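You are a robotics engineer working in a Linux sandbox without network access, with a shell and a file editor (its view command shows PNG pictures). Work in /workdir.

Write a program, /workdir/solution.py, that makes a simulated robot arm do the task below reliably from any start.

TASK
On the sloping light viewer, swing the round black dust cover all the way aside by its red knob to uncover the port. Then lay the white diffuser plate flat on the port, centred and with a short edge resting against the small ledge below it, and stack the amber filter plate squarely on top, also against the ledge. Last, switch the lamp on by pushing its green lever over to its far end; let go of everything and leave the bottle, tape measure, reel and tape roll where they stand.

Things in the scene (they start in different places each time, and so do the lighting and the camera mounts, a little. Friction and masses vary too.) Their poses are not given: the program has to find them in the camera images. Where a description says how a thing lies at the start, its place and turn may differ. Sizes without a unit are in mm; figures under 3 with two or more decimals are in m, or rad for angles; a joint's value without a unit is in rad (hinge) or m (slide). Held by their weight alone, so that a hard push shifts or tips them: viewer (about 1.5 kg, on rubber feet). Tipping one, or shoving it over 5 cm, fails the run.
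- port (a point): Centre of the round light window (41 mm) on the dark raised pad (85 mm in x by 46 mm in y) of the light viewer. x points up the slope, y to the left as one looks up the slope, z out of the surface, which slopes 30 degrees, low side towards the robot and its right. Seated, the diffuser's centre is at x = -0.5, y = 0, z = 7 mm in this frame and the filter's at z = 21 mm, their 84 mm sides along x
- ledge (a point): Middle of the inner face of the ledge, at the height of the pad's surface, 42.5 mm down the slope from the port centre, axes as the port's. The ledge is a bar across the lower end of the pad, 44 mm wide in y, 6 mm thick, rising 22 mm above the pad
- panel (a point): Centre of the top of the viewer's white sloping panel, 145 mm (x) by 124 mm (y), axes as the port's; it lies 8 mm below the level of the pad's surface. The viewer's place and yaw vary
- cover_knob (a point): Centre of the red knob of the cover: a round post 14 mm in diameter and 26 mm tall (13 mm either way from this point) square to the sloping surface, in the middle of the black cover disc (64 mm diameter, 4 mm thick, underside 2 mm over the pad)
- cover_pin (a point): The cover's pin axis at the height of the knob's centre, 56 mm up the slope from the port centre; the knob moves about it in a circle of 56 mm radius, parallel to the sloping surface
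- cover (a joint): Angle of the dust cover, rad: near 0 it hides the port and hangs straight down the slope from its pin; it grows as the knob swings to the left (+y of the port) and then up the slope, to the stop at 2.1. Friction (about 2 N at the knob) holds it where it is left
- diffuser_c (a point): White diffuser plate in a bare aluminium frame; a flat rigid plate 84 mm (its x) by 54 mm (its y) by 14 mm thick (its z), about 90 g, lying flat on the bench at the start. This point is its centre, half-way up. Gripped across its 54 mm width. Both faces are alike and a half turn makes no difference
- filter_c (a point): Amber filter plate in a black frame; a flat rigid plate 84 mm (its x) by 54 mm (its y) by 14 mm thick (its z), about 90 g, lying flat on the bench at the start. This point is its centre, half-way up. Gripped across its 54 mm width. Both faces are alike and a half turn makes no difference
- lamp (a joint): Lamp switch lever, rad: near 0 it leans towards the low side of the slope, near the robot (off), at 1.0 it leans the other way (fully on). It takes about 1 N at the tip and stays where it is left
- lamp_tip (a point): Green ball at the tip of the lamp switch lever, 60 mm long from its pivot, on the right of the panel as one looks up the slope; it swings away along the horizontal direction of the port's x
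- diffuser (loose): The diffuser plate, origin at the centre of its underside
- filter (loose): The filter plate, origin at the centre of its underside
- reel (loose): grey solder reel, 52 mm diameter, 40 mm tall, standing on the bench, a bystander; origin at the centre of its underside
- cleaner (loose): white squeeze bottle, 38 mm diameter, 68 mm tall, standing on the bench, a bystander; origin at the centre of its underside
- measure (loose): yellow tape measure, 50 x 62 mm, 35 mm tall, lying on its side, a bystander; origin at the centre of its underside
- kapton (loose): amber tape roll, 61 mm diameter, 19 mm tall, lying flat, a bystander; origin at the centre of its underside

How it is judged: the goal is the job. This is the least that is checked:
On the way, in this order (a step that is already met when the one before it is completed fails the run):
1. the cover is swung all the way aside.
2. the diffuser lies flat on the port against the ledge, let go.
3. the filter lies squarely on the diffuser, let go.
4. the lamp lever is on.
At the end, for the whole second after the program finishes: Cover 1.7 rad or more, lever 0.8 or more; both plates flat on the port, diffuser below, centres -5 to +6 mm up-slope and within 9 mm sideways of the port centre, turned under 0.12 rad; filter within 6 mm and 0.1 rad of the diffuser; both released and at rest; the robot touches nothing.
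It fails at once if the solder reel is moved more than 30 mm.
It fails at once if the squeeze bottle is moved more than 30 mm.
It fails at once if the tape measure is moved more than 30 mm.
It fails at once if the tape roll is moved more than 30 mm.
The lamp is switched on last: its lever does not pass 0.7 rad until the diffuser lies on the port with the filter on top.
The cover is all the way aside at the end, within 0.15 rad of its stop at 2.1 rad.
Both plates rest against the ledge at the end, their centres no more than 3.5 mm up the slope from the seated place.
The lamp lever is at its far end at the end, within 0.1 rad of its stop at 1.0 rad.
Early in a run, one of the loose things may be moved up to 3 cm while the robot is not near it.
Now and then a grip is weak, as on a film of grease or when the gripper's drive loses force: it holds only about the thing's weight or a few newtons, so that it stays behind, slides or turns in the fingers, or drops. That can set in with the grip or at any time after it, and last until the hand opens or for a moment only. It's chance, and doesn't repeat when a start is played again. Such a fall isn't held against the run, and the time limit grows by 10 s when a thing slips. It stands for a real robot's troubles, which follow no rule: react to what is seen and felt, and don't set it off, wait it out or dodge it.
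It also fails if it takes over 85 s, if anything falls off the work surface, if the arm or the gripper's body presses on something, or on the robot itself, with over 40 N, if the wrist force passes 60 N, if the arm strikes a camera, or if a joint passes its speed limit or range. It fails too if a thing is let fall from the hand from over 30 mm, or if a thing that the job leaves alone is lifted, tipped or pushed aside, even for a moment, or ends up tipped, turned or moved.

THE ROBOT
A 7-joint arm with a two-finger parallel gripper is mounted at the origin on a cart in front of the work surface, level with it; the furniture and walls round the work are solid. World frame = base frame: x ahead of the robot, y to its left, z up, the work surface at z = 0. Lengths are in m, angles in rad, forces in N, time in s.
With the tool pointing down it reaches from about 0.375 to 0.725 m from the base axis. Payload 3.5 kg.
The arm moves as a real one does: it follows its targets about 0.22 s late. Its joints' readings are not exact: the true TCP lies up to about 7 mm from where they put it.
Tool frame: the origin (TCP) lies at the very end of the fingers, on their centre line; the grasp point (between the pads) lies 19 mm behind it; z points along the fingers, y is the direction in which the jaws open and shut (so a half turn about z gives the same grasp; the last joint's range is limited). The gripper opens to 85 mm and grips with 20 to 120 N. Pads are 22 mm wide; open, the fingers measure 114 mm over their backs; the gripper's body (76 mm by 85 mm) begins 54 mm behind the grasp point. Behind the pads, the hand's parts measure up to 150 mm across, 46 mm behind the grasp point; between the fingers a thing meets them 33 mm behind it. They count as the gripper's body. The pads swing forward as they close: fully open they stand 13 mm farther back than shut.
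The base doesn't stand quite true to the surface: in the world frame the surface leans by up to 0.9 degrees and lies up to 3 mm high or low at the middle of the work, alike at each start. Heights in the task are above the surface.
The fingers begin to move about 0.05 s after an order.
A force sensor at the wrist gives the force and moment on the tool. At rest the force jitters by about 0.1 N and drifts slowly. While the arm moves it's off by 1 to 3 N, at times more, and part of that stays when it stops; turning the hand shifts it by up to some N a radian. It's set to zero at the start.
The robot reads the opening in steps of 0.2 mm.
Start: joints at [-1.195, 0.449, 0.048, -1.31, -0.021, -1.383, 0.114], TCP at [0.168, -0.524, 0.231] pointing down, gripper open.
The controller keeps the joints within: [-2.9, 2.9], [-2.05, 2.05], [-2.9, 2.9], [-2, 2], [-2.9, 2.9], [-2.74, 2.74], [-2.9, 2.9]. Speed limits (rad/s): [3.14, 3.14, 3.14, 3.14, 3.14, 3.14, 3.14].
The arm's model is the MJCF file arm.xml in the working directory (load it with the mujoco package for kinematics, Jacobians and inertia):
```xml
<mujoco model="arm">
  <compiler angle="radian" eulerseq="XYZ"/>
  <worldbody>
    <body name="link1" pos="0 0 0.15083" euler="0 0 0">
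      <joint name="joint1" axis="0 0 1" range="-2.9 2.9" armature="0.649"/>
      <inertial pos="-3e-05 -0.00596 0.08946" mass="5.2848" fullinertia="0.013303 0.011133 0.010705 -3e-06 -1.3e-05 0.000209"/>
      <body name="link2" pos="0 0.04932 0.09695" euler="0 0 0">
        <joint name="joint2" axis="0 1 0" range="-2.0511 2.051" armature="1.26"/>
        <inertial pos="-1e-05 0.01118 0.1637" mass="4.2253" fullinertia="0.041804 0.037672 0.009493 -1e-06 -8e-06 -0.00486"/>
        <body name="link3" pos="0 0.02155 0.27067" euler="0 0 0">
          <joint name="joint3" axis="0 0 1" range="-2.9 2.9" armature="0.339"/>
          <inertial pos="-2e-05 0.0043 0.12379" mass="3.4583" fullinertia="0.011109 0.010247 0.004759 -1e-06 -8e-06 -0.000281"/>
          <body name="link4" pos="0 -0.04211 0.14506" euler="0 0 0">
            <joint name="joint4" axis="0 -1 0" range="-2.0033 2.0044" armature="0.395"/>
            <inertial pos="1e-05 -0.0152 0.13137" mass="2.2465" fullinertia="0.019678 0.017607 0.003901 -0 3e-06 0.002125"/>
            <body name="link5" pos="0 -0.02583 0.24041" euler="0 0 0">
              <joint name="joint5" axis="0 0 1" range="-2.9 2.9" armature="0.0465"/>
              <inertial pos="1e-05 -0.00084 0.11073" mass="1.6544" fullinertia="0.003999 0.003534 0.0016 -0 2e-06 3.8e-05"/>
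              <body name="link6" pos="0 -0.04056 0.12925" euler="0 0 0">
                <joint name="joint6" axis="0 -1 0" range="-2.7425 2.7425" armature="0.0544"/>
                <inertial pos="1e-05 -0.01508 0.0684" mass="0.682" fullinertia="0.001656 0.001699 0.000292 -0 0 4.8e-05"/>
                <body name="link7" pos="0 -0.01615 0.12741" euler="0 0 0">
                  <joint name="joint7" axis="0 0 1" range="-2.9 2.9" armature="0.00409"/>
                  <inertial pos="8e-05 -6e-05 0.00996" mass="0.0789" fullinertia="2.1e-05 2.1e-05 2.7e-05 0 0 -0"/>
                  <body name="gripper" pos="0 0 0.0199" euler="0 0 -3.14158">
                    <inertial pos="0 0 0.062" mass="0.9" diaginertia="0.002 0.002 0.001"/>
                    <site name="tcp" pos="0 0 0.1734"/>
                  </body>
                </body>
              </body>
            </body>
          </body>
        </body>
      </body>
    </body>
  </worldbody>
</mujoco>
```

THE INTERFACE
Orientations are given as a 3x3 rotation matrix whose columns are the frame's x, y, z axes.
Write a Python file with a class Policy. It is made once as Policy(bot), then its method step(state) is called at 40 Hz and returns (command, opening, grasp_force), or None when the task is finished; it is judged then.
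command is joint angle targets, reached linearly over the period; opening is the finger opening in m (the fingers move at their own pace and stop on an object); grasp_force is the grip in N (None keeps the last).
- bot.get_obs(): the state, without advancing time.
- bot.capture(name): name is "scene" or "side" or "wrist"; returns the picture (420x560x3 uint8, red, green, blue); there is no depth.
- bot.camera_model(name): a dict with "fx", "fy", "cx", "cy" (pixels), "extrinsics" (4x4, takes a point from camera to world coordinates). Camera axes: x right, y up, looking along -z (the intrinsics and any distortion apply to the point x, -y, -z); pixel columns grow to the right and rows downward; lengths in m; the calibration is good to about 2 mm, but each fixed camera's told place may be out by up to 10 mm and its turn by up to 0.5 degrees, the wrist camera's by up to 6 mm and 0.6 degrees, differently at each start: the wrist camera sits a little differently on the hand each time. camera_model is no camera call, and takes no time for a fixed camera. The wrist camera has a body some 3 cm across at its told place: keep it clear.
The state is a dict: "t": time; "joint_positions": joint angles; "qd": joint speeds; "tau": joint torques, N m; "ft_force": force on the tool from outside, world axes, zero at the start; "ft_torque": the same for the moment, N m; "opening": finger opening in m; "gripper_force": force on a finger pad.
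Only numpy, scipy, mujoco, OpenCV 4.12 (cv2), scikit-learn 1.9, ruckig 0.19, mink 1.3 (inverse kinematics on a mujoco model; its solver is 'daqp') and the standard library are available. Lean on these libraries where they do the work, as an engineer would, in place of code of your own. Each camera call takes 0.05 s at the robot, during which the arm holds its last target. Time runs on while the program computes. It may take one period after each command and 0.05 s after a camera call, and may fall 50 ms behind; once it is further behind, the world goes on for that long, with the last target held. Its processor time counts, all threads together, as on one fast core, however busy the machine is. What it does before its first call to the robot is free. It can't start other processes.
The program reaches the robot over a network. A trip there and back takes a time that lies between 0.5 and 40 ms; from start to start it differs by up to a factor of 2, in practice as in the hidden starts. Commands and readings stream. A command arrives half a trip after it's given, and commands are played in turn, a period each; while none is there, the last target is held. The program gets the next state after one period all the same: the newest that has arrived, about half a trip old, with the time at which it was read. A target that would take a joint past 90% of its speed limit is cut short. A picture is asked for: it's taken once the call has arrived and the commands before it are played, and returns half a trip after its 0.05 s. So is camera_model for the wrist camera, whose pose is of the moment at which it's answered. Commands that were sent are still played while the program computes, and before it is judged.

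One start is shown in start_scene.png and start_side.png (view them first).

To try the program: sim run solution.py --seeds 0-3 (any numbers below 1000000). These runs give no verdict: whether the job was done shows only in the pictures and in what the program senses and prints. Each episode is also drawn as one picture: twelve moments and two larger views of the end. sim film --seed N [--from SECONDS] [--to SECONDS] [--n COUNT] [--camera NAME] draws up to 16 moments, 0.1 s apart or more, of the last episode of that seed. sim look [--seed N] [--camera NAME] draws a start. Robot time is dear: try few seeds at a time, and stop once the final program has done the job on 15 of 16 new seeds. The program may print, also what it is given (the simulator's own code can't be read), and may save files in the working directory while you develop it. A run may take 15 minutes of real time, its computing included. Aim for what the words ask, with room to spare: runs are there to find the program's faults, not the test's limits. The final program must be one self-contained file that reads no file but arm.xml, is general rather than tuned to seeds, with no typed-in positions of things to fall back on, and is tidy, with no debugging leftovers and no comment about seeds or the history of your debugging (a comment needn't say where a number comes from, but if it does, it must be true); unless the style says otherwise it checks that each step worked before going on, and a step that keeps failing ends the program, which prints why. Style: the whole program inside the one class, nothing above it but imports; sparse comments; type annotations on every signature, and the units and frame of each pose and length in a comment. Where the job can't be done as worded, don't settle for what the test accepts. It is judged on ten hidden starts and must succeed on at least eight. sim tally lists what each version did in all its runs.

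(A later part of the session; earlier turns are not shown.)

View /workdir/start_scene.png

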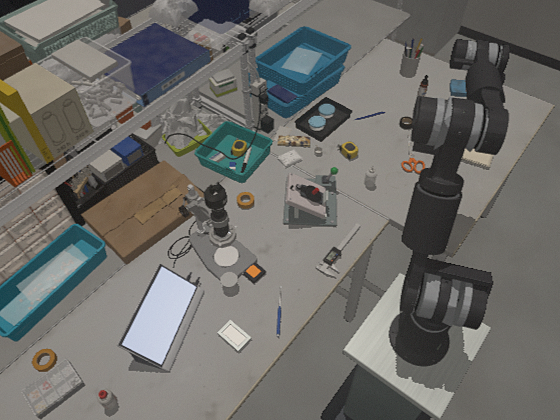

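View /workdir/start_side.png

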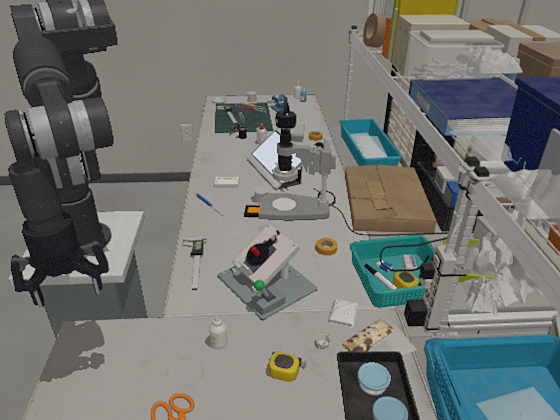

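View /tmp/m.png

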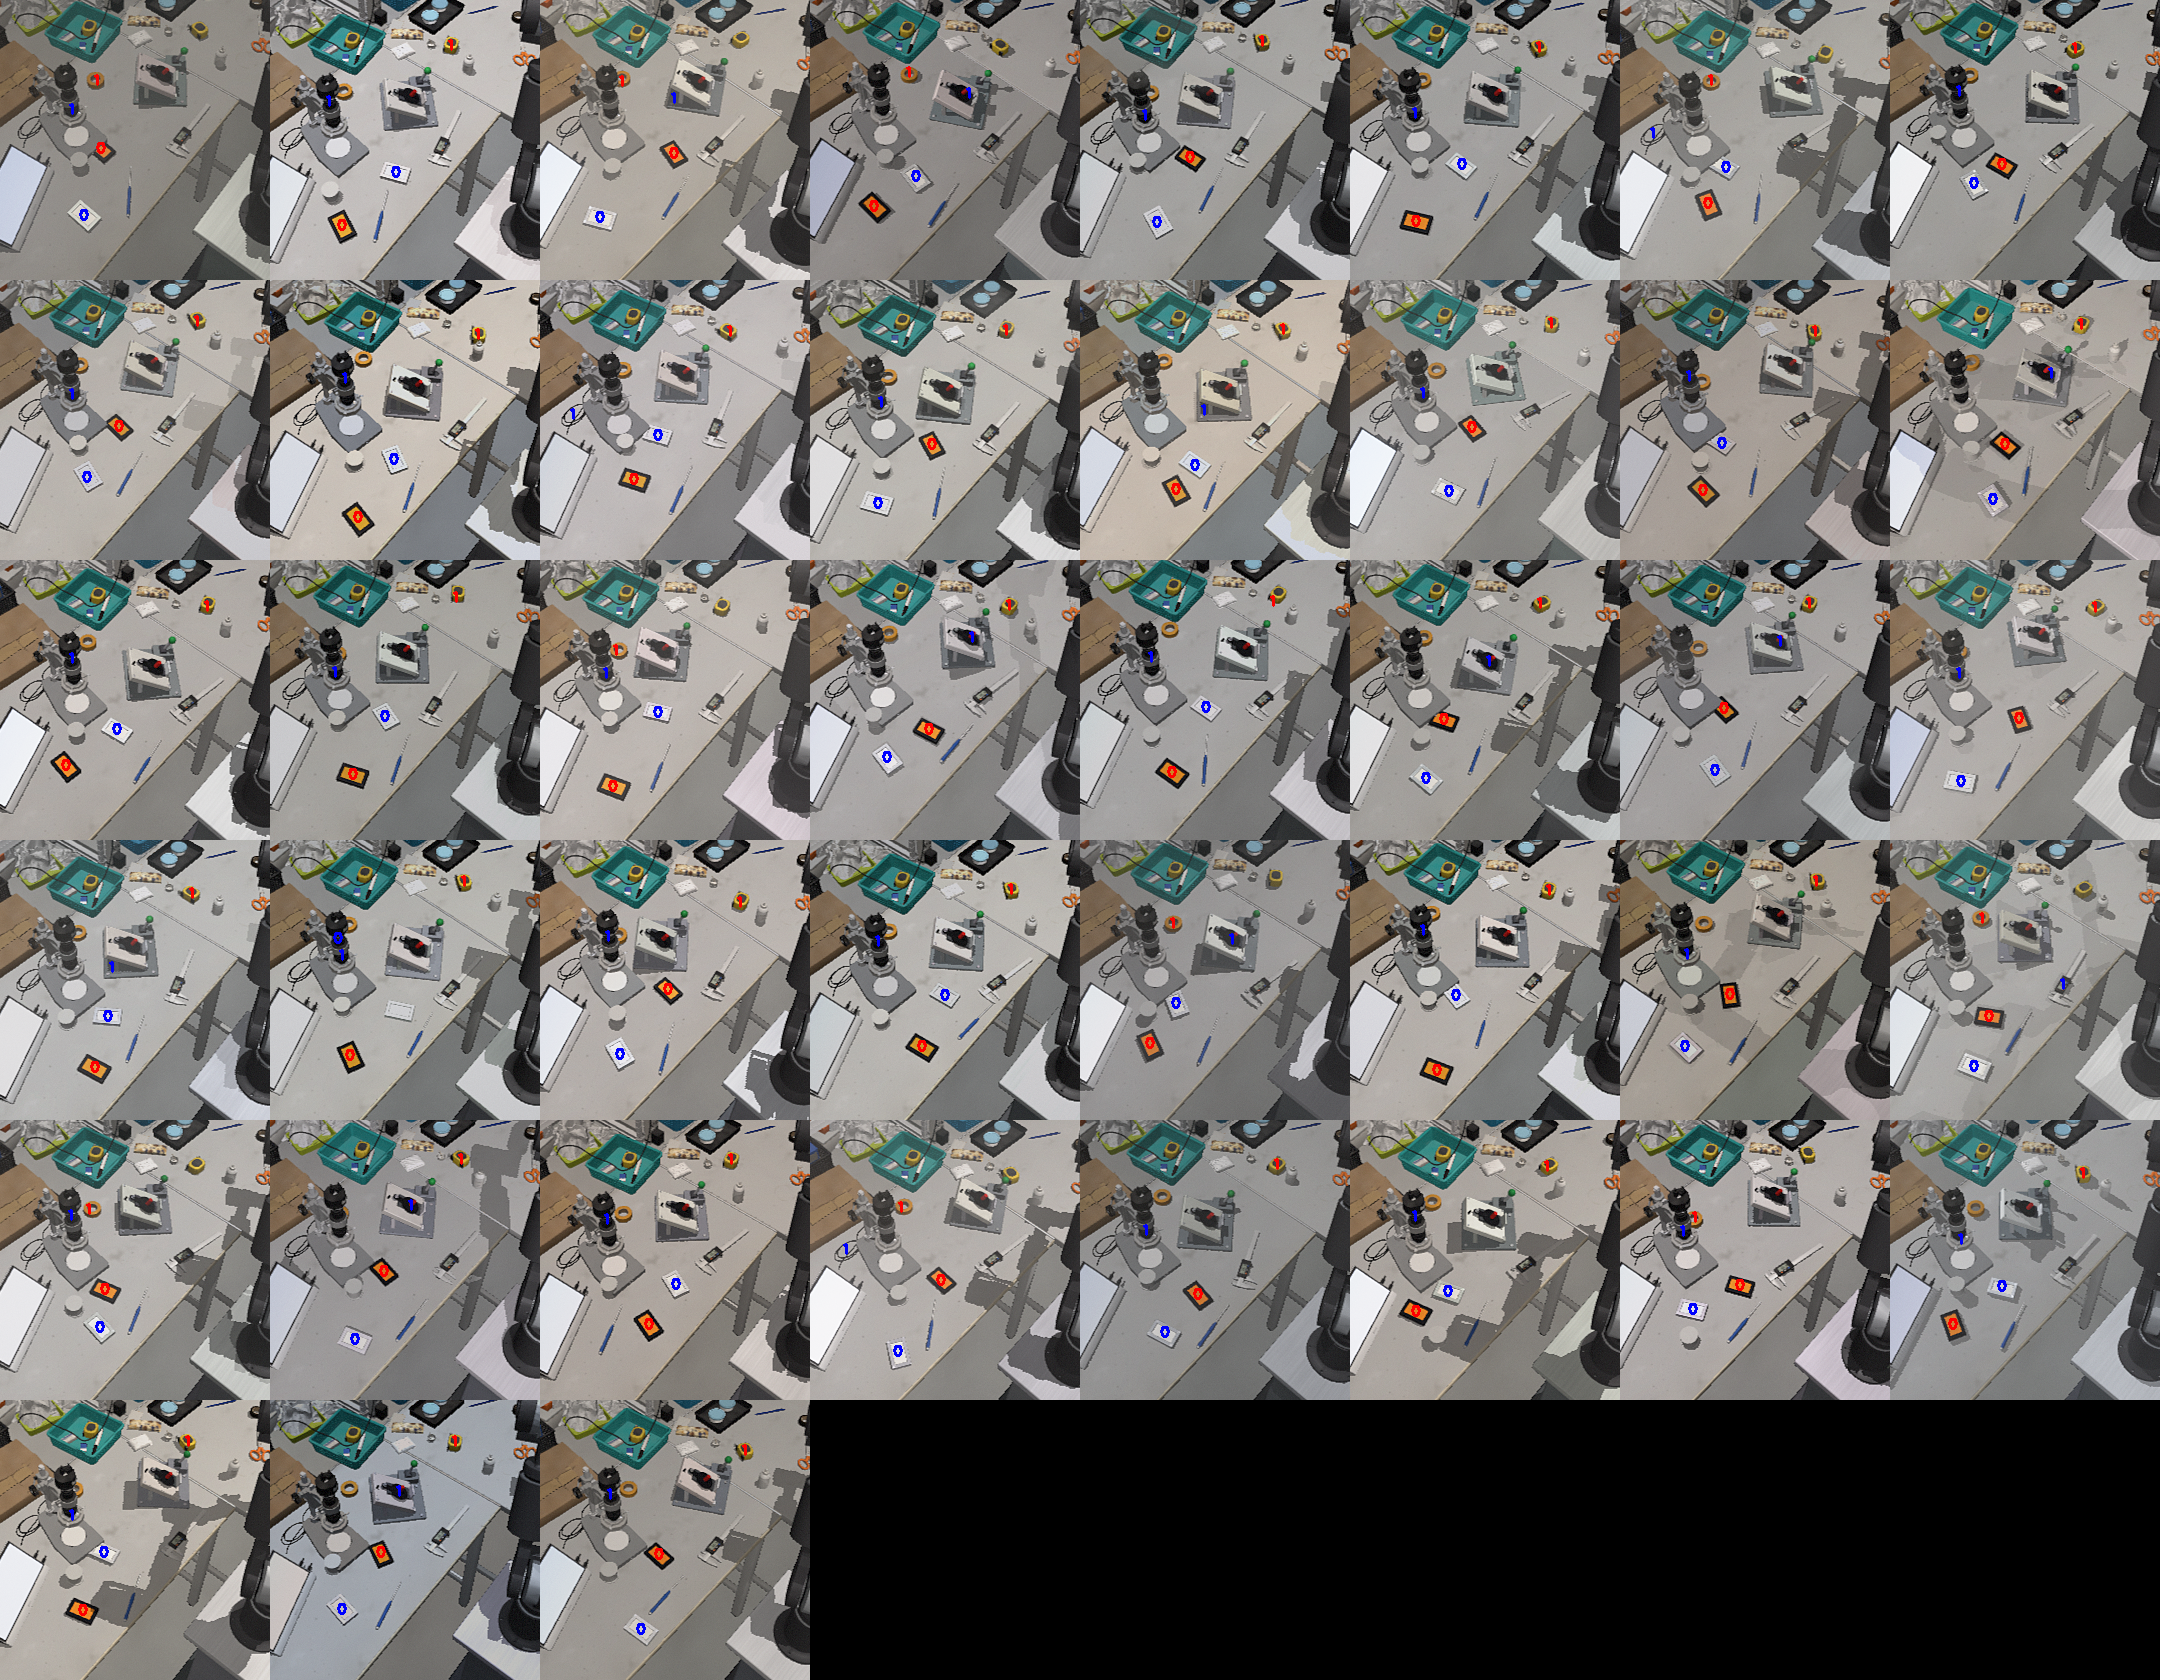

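```bash
cd /workdir; python - <<'E'
s=open('solution.py').read()
s=s.replace("""            amber = cv2.sepFilter2D(amber, -1, kernel(self.PANE[0], True), kernel(self.PANE[1], True))
""","""            pane = [kernel(size - 0.008, True) for size in self.PANE]
            clutter = cv2.magnitude(*slopes)
            score -= 0.6 * cv2.sepFilter2D(clutter / (clutter + 0.1), -1, *pane)
            amber = cv2.sepFilter2D(amber, -1, *pane)
""")
s=s.replace("+ 3.6) % (2 * np.pi) - 3.6","+ 3.25) % (2 * np.pi) - 3.25")
s=s.replace('''        end = self._solve(goal)
        if end is None:
            raise self.Failure(f"the tool cannot reach {np.round(goal[:3, 3], 3)}")
        start = self._here()
        offset = self._apply(np.linalg.inv(goal), start[:3, 3])
        if np.hypot(*offset[:2]) < 0.05:
            yield from self._move(goal, 0.2, end=end)
            return
''','''        start = self._here()
        offset = np.linalg.inv(goal) @ start
        if np.hypot(*offset[:2, 3]) < 0.05 and offset[0, 0] > np.cos(0.6):
            yield from self._move(goal, 0.2)
            return
        end = self._solve(goal)
        if end is None:
            raise self.Failure(f"the tool cannot reach {np.round(goal[:3, 3], 3)}")
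''')
open('solution.py','w').write(s)
E
cat > dev/mock.py <<'E'
import sys;sys.path[:0]=['/workdir/dev']
from off import *
import io,contextlib
Q0=np.array([-1.195,0.449,0.048,-1.31,-0.021,-1.383,0.114])
class B:
    def get_obs(s):return dict(joint_positions=Q0,t=0)
    def camera_model(s,n):return dict(extrinsics=np.eye(4))
class M(Policy):
    def setup(s,r):
        s.true=s._shift(r.uniform(.47,.57),r.uniform(-.19,-.08),.08)@s._turn(z=r.uniform(.4,.85))@s._turn(y=-np.pi/6)
        a=[s._shift(r.uniform(.40,.51),r.uniform(.06,.16),.014),s._shift(r.uniform(.37,.49),r.uniform(.24,.33),.014)];r.shuffle(a)
        s.pl={n:p@s._turn(z=r.uniform(-.6,.6)) for n,p in zip(('diffuser','filter'),a)};s.cov=.1;s.lev=0.;s.r=r
    def _shoot(s,n):return s.Shot(None,None,None,None,s._here())
    def _calibrate(s,sh):return True
    def _guess_port(s,sh):return s.true
    def _fit_port(s,*a):return s.true,1
    def _cover_angle(s,sh):a=s.cov;s.cov=2.1 if getattr(s,'sw',0) else a;return s.cov
    def _lever_angle(s,sh):return 1. if s.sw>1 else 0.
    def _swing(s,*a):yield from super()._swing(*a);s.sw=getattr(s,'sw',0)+1
    def _search(s,sh,n,pl,rad,c):s.n=n;return [(1,s.pl[n]@(s._shift(*s.r.normal(0,.008,2),0)@s._turn(z=s.r.normal(0,.06)) if rad>.3 else np.eye(4)))]
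    def _fit_plate(s,sh,n,g,*a):return g,1
    def _lay(s,seat,h):yield from super()._lay(seat,h);s.pl[s.n]=s.true@seat
for seed in range(int(sys.argv[1])):
    p=M(B());p.setup(np.random.default_rng(seed));Q=[Q0]*10;o=.085;t=0;buf=io.StringIO();clr=9;clr2=9;rmin=9
    with contextlib.redirect_stdout(buf):
      while 1:
        c=p.step(dict(t=t,joint_positions=Q[-10],qd=(Q[-10]-Q[-11 if len(Q)>10 else -10])*40,ft_force=np.zeros(3),opening=o,gripper_force=40))
        if c is None:break
        Q.append(c[0].copy());o+=np.clip(max(c[1],.054 if c[1]==0 else 0)-o,-.003,.003);t+=.025
        T=p._fk(c[0]);pts=p._apply(T,np.array([[.068,0,-.144],[0,0,-.12],[0,0,-.2],[0,0,-.3]]));rad=np.array([.02,.045,.045,.05])
        d=np.hypot(np.hypot(pts[:,0]-.615,pts[:,1]-.135),np.maximum(pts[:,2]-.26,0))-.045-rad;clr=min(clr,d.min())
        if p.holding:
            g=np.array([[x,y,z] for x in(-.042,0,.042) for y in(-.04,0,.04) for z in(0,)]+[[0,y,-.065] for y in(-.07,.07)])
            k=p._apply(np.linalg.inv(p._knob(2.1))@T,g)
            clr2=min(clr2,np.minimum(np.hypot(np.maximum(np.hypot(k[:,0],k[:,1])-.032,0),np.maximum(abs(k[:,2]+.015)-.002,0)),np.hypot(np.maximum(np.hypot(k[:,0],k[:,1])-.007,0),np.maximum(abs(k[:,2])-.013,0))).min())
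    Q=np.array(Q);v=np.diff(Q,axis=0)*40;a=np.diff(v,axis=0)*40;i=abs(a).max(1).argmax()
    print(seed,round(t,1),'v',abs(v).max().round(2),'a',abs(a).max().round(1),'at',i/40,'j',abs(a[i]).argmax()+1,'scope',round(clr,3),'cover',round(clr2,3),buf.getvalue().splitlines()[-1])
E
python dev/mock.py 30; python /tmp/t.py | grep data/ | cut -c1-140 | awk '{print}' | sed 's/\[[^,]*\]//g'
```

```text
0 46.5 v 2.15 a 35.9 at 31.25 j 3 scope 0.046 cover 0.008  46.5 s: lamp on, lever at 1.00 rad
1 45.8 v 2.18 a 38.7 at 18.325 j 3 scope 0.029 cover 0.008  45.8 s: lamp on, lever at 1.00 rad
2 46.3 v 3.19 a 75.5 at 17.95 j 3 scope 0.071 cover 0.008  46.3 s: lamp on, lever at 1.00 rad
3 48.9 v 3.41 a 116.9 at 33.675 j 3 scope 0.073 cover 0.008  48.9 s: lamp on, lever at 1.00 rad
4 49.0 v 2.12 a 8.3 at 19.05 j 7 scope 0.069 cover 0.008  49.0 s: lamp on, lever at 1.00 rad
5 48.5 v 2.13 a 5.3 at 10.675 j 7 scope 0.085 cover 0.008  48.5 s: lamp on, lever at 1.00 rad
6 46.6 v 2.49 a 53.3 at 31.325 j 3 scope 0.079 cover 0.008  46.6 s: lamp on, lever at 1.00 rad
7 48.4 v 2.24 a 57.6 at 33.1 j 3 scope 0.053 cover 0.008  48.4 s: lamp on, lever at 1.00 rad
8 45.8 v 2.42 a 55.5 at 17.65 j 3 scope 0.033 cover 0.008  45.8 s: lamp on, lever at 1.00 rad
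9 46.8 v 2.11 a 9.5 at 31.475 j 7 scope 0.024 cover 0.008  46.8 s: lamp on, lever at 1.00 rad
10 49.0 v 2.13 a 8.1 at 19.025 j 1 scope 0.094 cover 0.008  49.0 s: lamp on, lever at 1.00 rad
11 48.6 v 3.0 a 94.1 at 18.575 j 3 scope 0.038 cover 0.008  48.6 s: lamp on, lever at 1.00 rad
12 48.3 v 2.24 a 40.9 at 33.1 j 3 scope 0.108 cover 0.008  48.3 s: lamp on, lever at 1.00 rad
13 48.7 v 2.12 a 8.2 at 18.725 j 7 scope 0.03 cover 0.008  48.7 s: lamp on, lever at 1.00 rad
14 46.6 v 2.11 a 8.5 at 18.025 j 2 scope 0.011 cover 0.008  46.6 s: lamp on, lever at 1.00 rad
15 46.2 v 2.14 a 44.2 at 30.975 j 3 scope 0.104 cover 0.008  46.2 s: lamp on, lever at 1.00 rad
16 48.7 v 2.15 a 44.0 at 19.0 j 3 scope 0.087 cover 0.008  48.7 s: lamp on, lever at 1.00 rad
17 48.9 v 2.11 a 6.7 at 33.625 j 7 scope 0.084 cover 0.008  48.9 s: lamp on, lever at 1.00 rad
18 46.3 v 2.21 a 53.7 at 31.125 j 3 scope 0.082 cover 0.008  46.3 s: lamp on, lever at 1.00 rad
19 46.0 v 2.17 a 42.7 at 30.325 j 3 scope 0.078 cover 0.008  46.0 s: lamp on, lever at 1.00 rad
20 45.9 v 2.32 a 46.2 at 29.975 j 3 scope 0.071 cover 0.008  45.9 s: lamp on, lever at 1.00 rad
21 48.7 v 2.13 a 9.1 at 33.35 j 7 scope 0.045 cover 0.008  48.7 s: lamp on, lever at 1.00 rad
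22 46.5 v 2.33 a 64.7 at 31.3 j 3 scope 0.047 cover 0.008  46.5 s: lamp on, lever at 1.00 rad
23 48.2 v 2.17 a 29.5 at 32.75 j 3 scope 0.045 cover 0.008  48.2 s: lamp on, lever at 1.00 rad
24 48.9 v 2.9 a 89.6 at 18.95 j 3 scope 0.064 cover 0.008  48.9 s: lamp on, lever at 1.00 rad
25 46.4 v 2.74 a 73.3 at 31.25 j 3 scope 0.099 cover 0.008  46.4 s: lamp on, lever at 1.00 rad
26 46.4 v 2.18 a 40.5 at 18.875 j 3 scope 0.047 cover 0.008  46.4 s: lamp on, lever at 1.00 rad
27 46.2 v 2.14 a 5.3 at 10.55 j 7 scope 0.06 cover 0.008  46.2 s: lamp on, lever at 1.00 rad
28 48.8 v 2.14 a 6.7 at 33.55 j 1 scope 0.082 cover 0.008  48.8 s: lamp on, lever at 1.00 rad
29 46.0 v 3.1 a 63.6 at 18.65 j 3 scope 0.105 cover 0.008  46.0 s: lamp on, lever at 1.00 rad
data/s_00.png  [0.75, 0.6, 0.59]  [0.52, 0.35]  0.46
data/s_010.png  [0.76, 0.61, 0.6]  [0.86, 0.42]  0.52
data/s_011.png  [0.76, 0.65, 0.62]  0.53
data/s_012.png  [0.75, 0.6, 0.59]  [0.83, 0.41, 0.36]  0.55
data/s_013.png  [0.73, 0.59, 0.59]  [0.84, 0.41]  0.52
data/s_014.png  [0.73, 0.6, 0.58]  [0.85, 0.4]  0.55
data/s_015.png None [0.7, 0.61, 0.6]  [0.85, 0.41, 0.37]  0.5
data/s_04.png  [0.74, 0.62, 0.6]  [0.84, 0.39]  0.44
data/s_05.png  [0.71, 0.62, 0.6]  0.54
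data/s_06.png  [0.79, 0.61, 0.61]  [0.87, 0.4, 0.34]  0.61
data/s_07.png  [0.72, 0.6, 0.6]  [0.84, 0.39]  0.52
data/s_08.png  [0.74, 0.62, 0.59]  [0.83, 0.38]  0.5
data/s_09.png  [0.73, 0.6, 0.6]  [0.83, 0.43, 0.35]  0.52
data/s_50.png  [0.72, 0.61, 0.61]  [0.83, 0.49, 0.4]  0.47
data/s_51.png  [0.7, 0.6, 0.59]  [0.85, 0.42]  0.52
data/s_52.png  [0.72, 0.61, 0.6]  [0.84, 0.42, 0.41]  0.49
data/s_53.png  [0.76, 0.62, 0.6]  [0.85, 0.43]  0.51
data/s_54.png  [0.73, 0.6, 0.6]  [0.84, 0.33]  0.56
data/s_55.png  [0.71, 0.62, 0.59]  [0.85, 0.42, 0.35]  0.54
data/s_56.png  [0.77, 0.6, 0.6]  [0.84, 0.42]  0.55
data/s_57.png  [0.73, 0.61, 0.6]  0.47
data/s_58.png  [0.75, 0.61, 0.6]  [0.79, 0.4]  0.49
data/s_59.png  [0.71, 0.61, 0.61]  [0.59, 0.45, 0.34]  0.56
data/s_60.png  [0.71, 0.59, 0.58]  [0.81, 0.42]  0.46
data/s_61.png  [0.68, 0.6, 0.59]  [0.84, 0.34]  0.5
data/s_62.png  [0.67, 0.61, 0.59]  [0.86, 0.41]  0.56
data/s_63.png  [0.73, 0.61, 0.61]  [0.82, 0.44]  0.48
data/s_64.png  [0.71, 0.62, 0.61]  [0.85, 0.46]  0.49
data/s_65.png  [0.72, 0.61, 0.57]  [0.82, 0.39, 0.32]  0.52
data/s_66.png  [0.74, 0.61, 0.6]  [0.85, 0.45]  0.46
data/s_67.png  [0.75, 0.65, 0.61]  [0.8, 0.42, 0.39]  0.5
data/s_68.png  [0.73, 0.59, 0.57]  [0.81, 0.4, 0.4]  0.5
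data/s_69.png  [0.75, 0.62, 0.61]  [0.85, 0.4, 0.39]  0.5
data/s_70.png  [0.75, 0.64, 0.63]  [0.83, 0.33]  0.53
data/s_71.png  [0.75, 0.61, 0.61]  [0.86, 0.42, 0.39]  0.46
data/s_72.png  [0.74, 0.62, 0.6]  [0.81, 0.37, 0.36]  0.43
data/s_73.png  [0.75, 0.59, 0.59]  [0.84, 0.4]  0.46
data/s_74.png  [0.76, 0.6, 0.58]  [0.85, 0.4, 0.34]  0.47
data/s_75.png  [0.74, 0.6, 0.58]  [0.84, 0.34, 0.31]  0.44
data/s_76.png  [0.71, 0.6, 0.59]  [0.84, 0.44, 0.43]  0.47
data/s_77.png  [0.72, 0.61, 0.61]  [0.83, 0.36]  0.54
data/s_78.png  [0.73, 0.61, 0.61]  [0.83, 0.43, 0.4]  0.43
data/s_79.png  [0.74, 0.61, 0.59]  [0.83, 0.42, 0.4]  0.51
```

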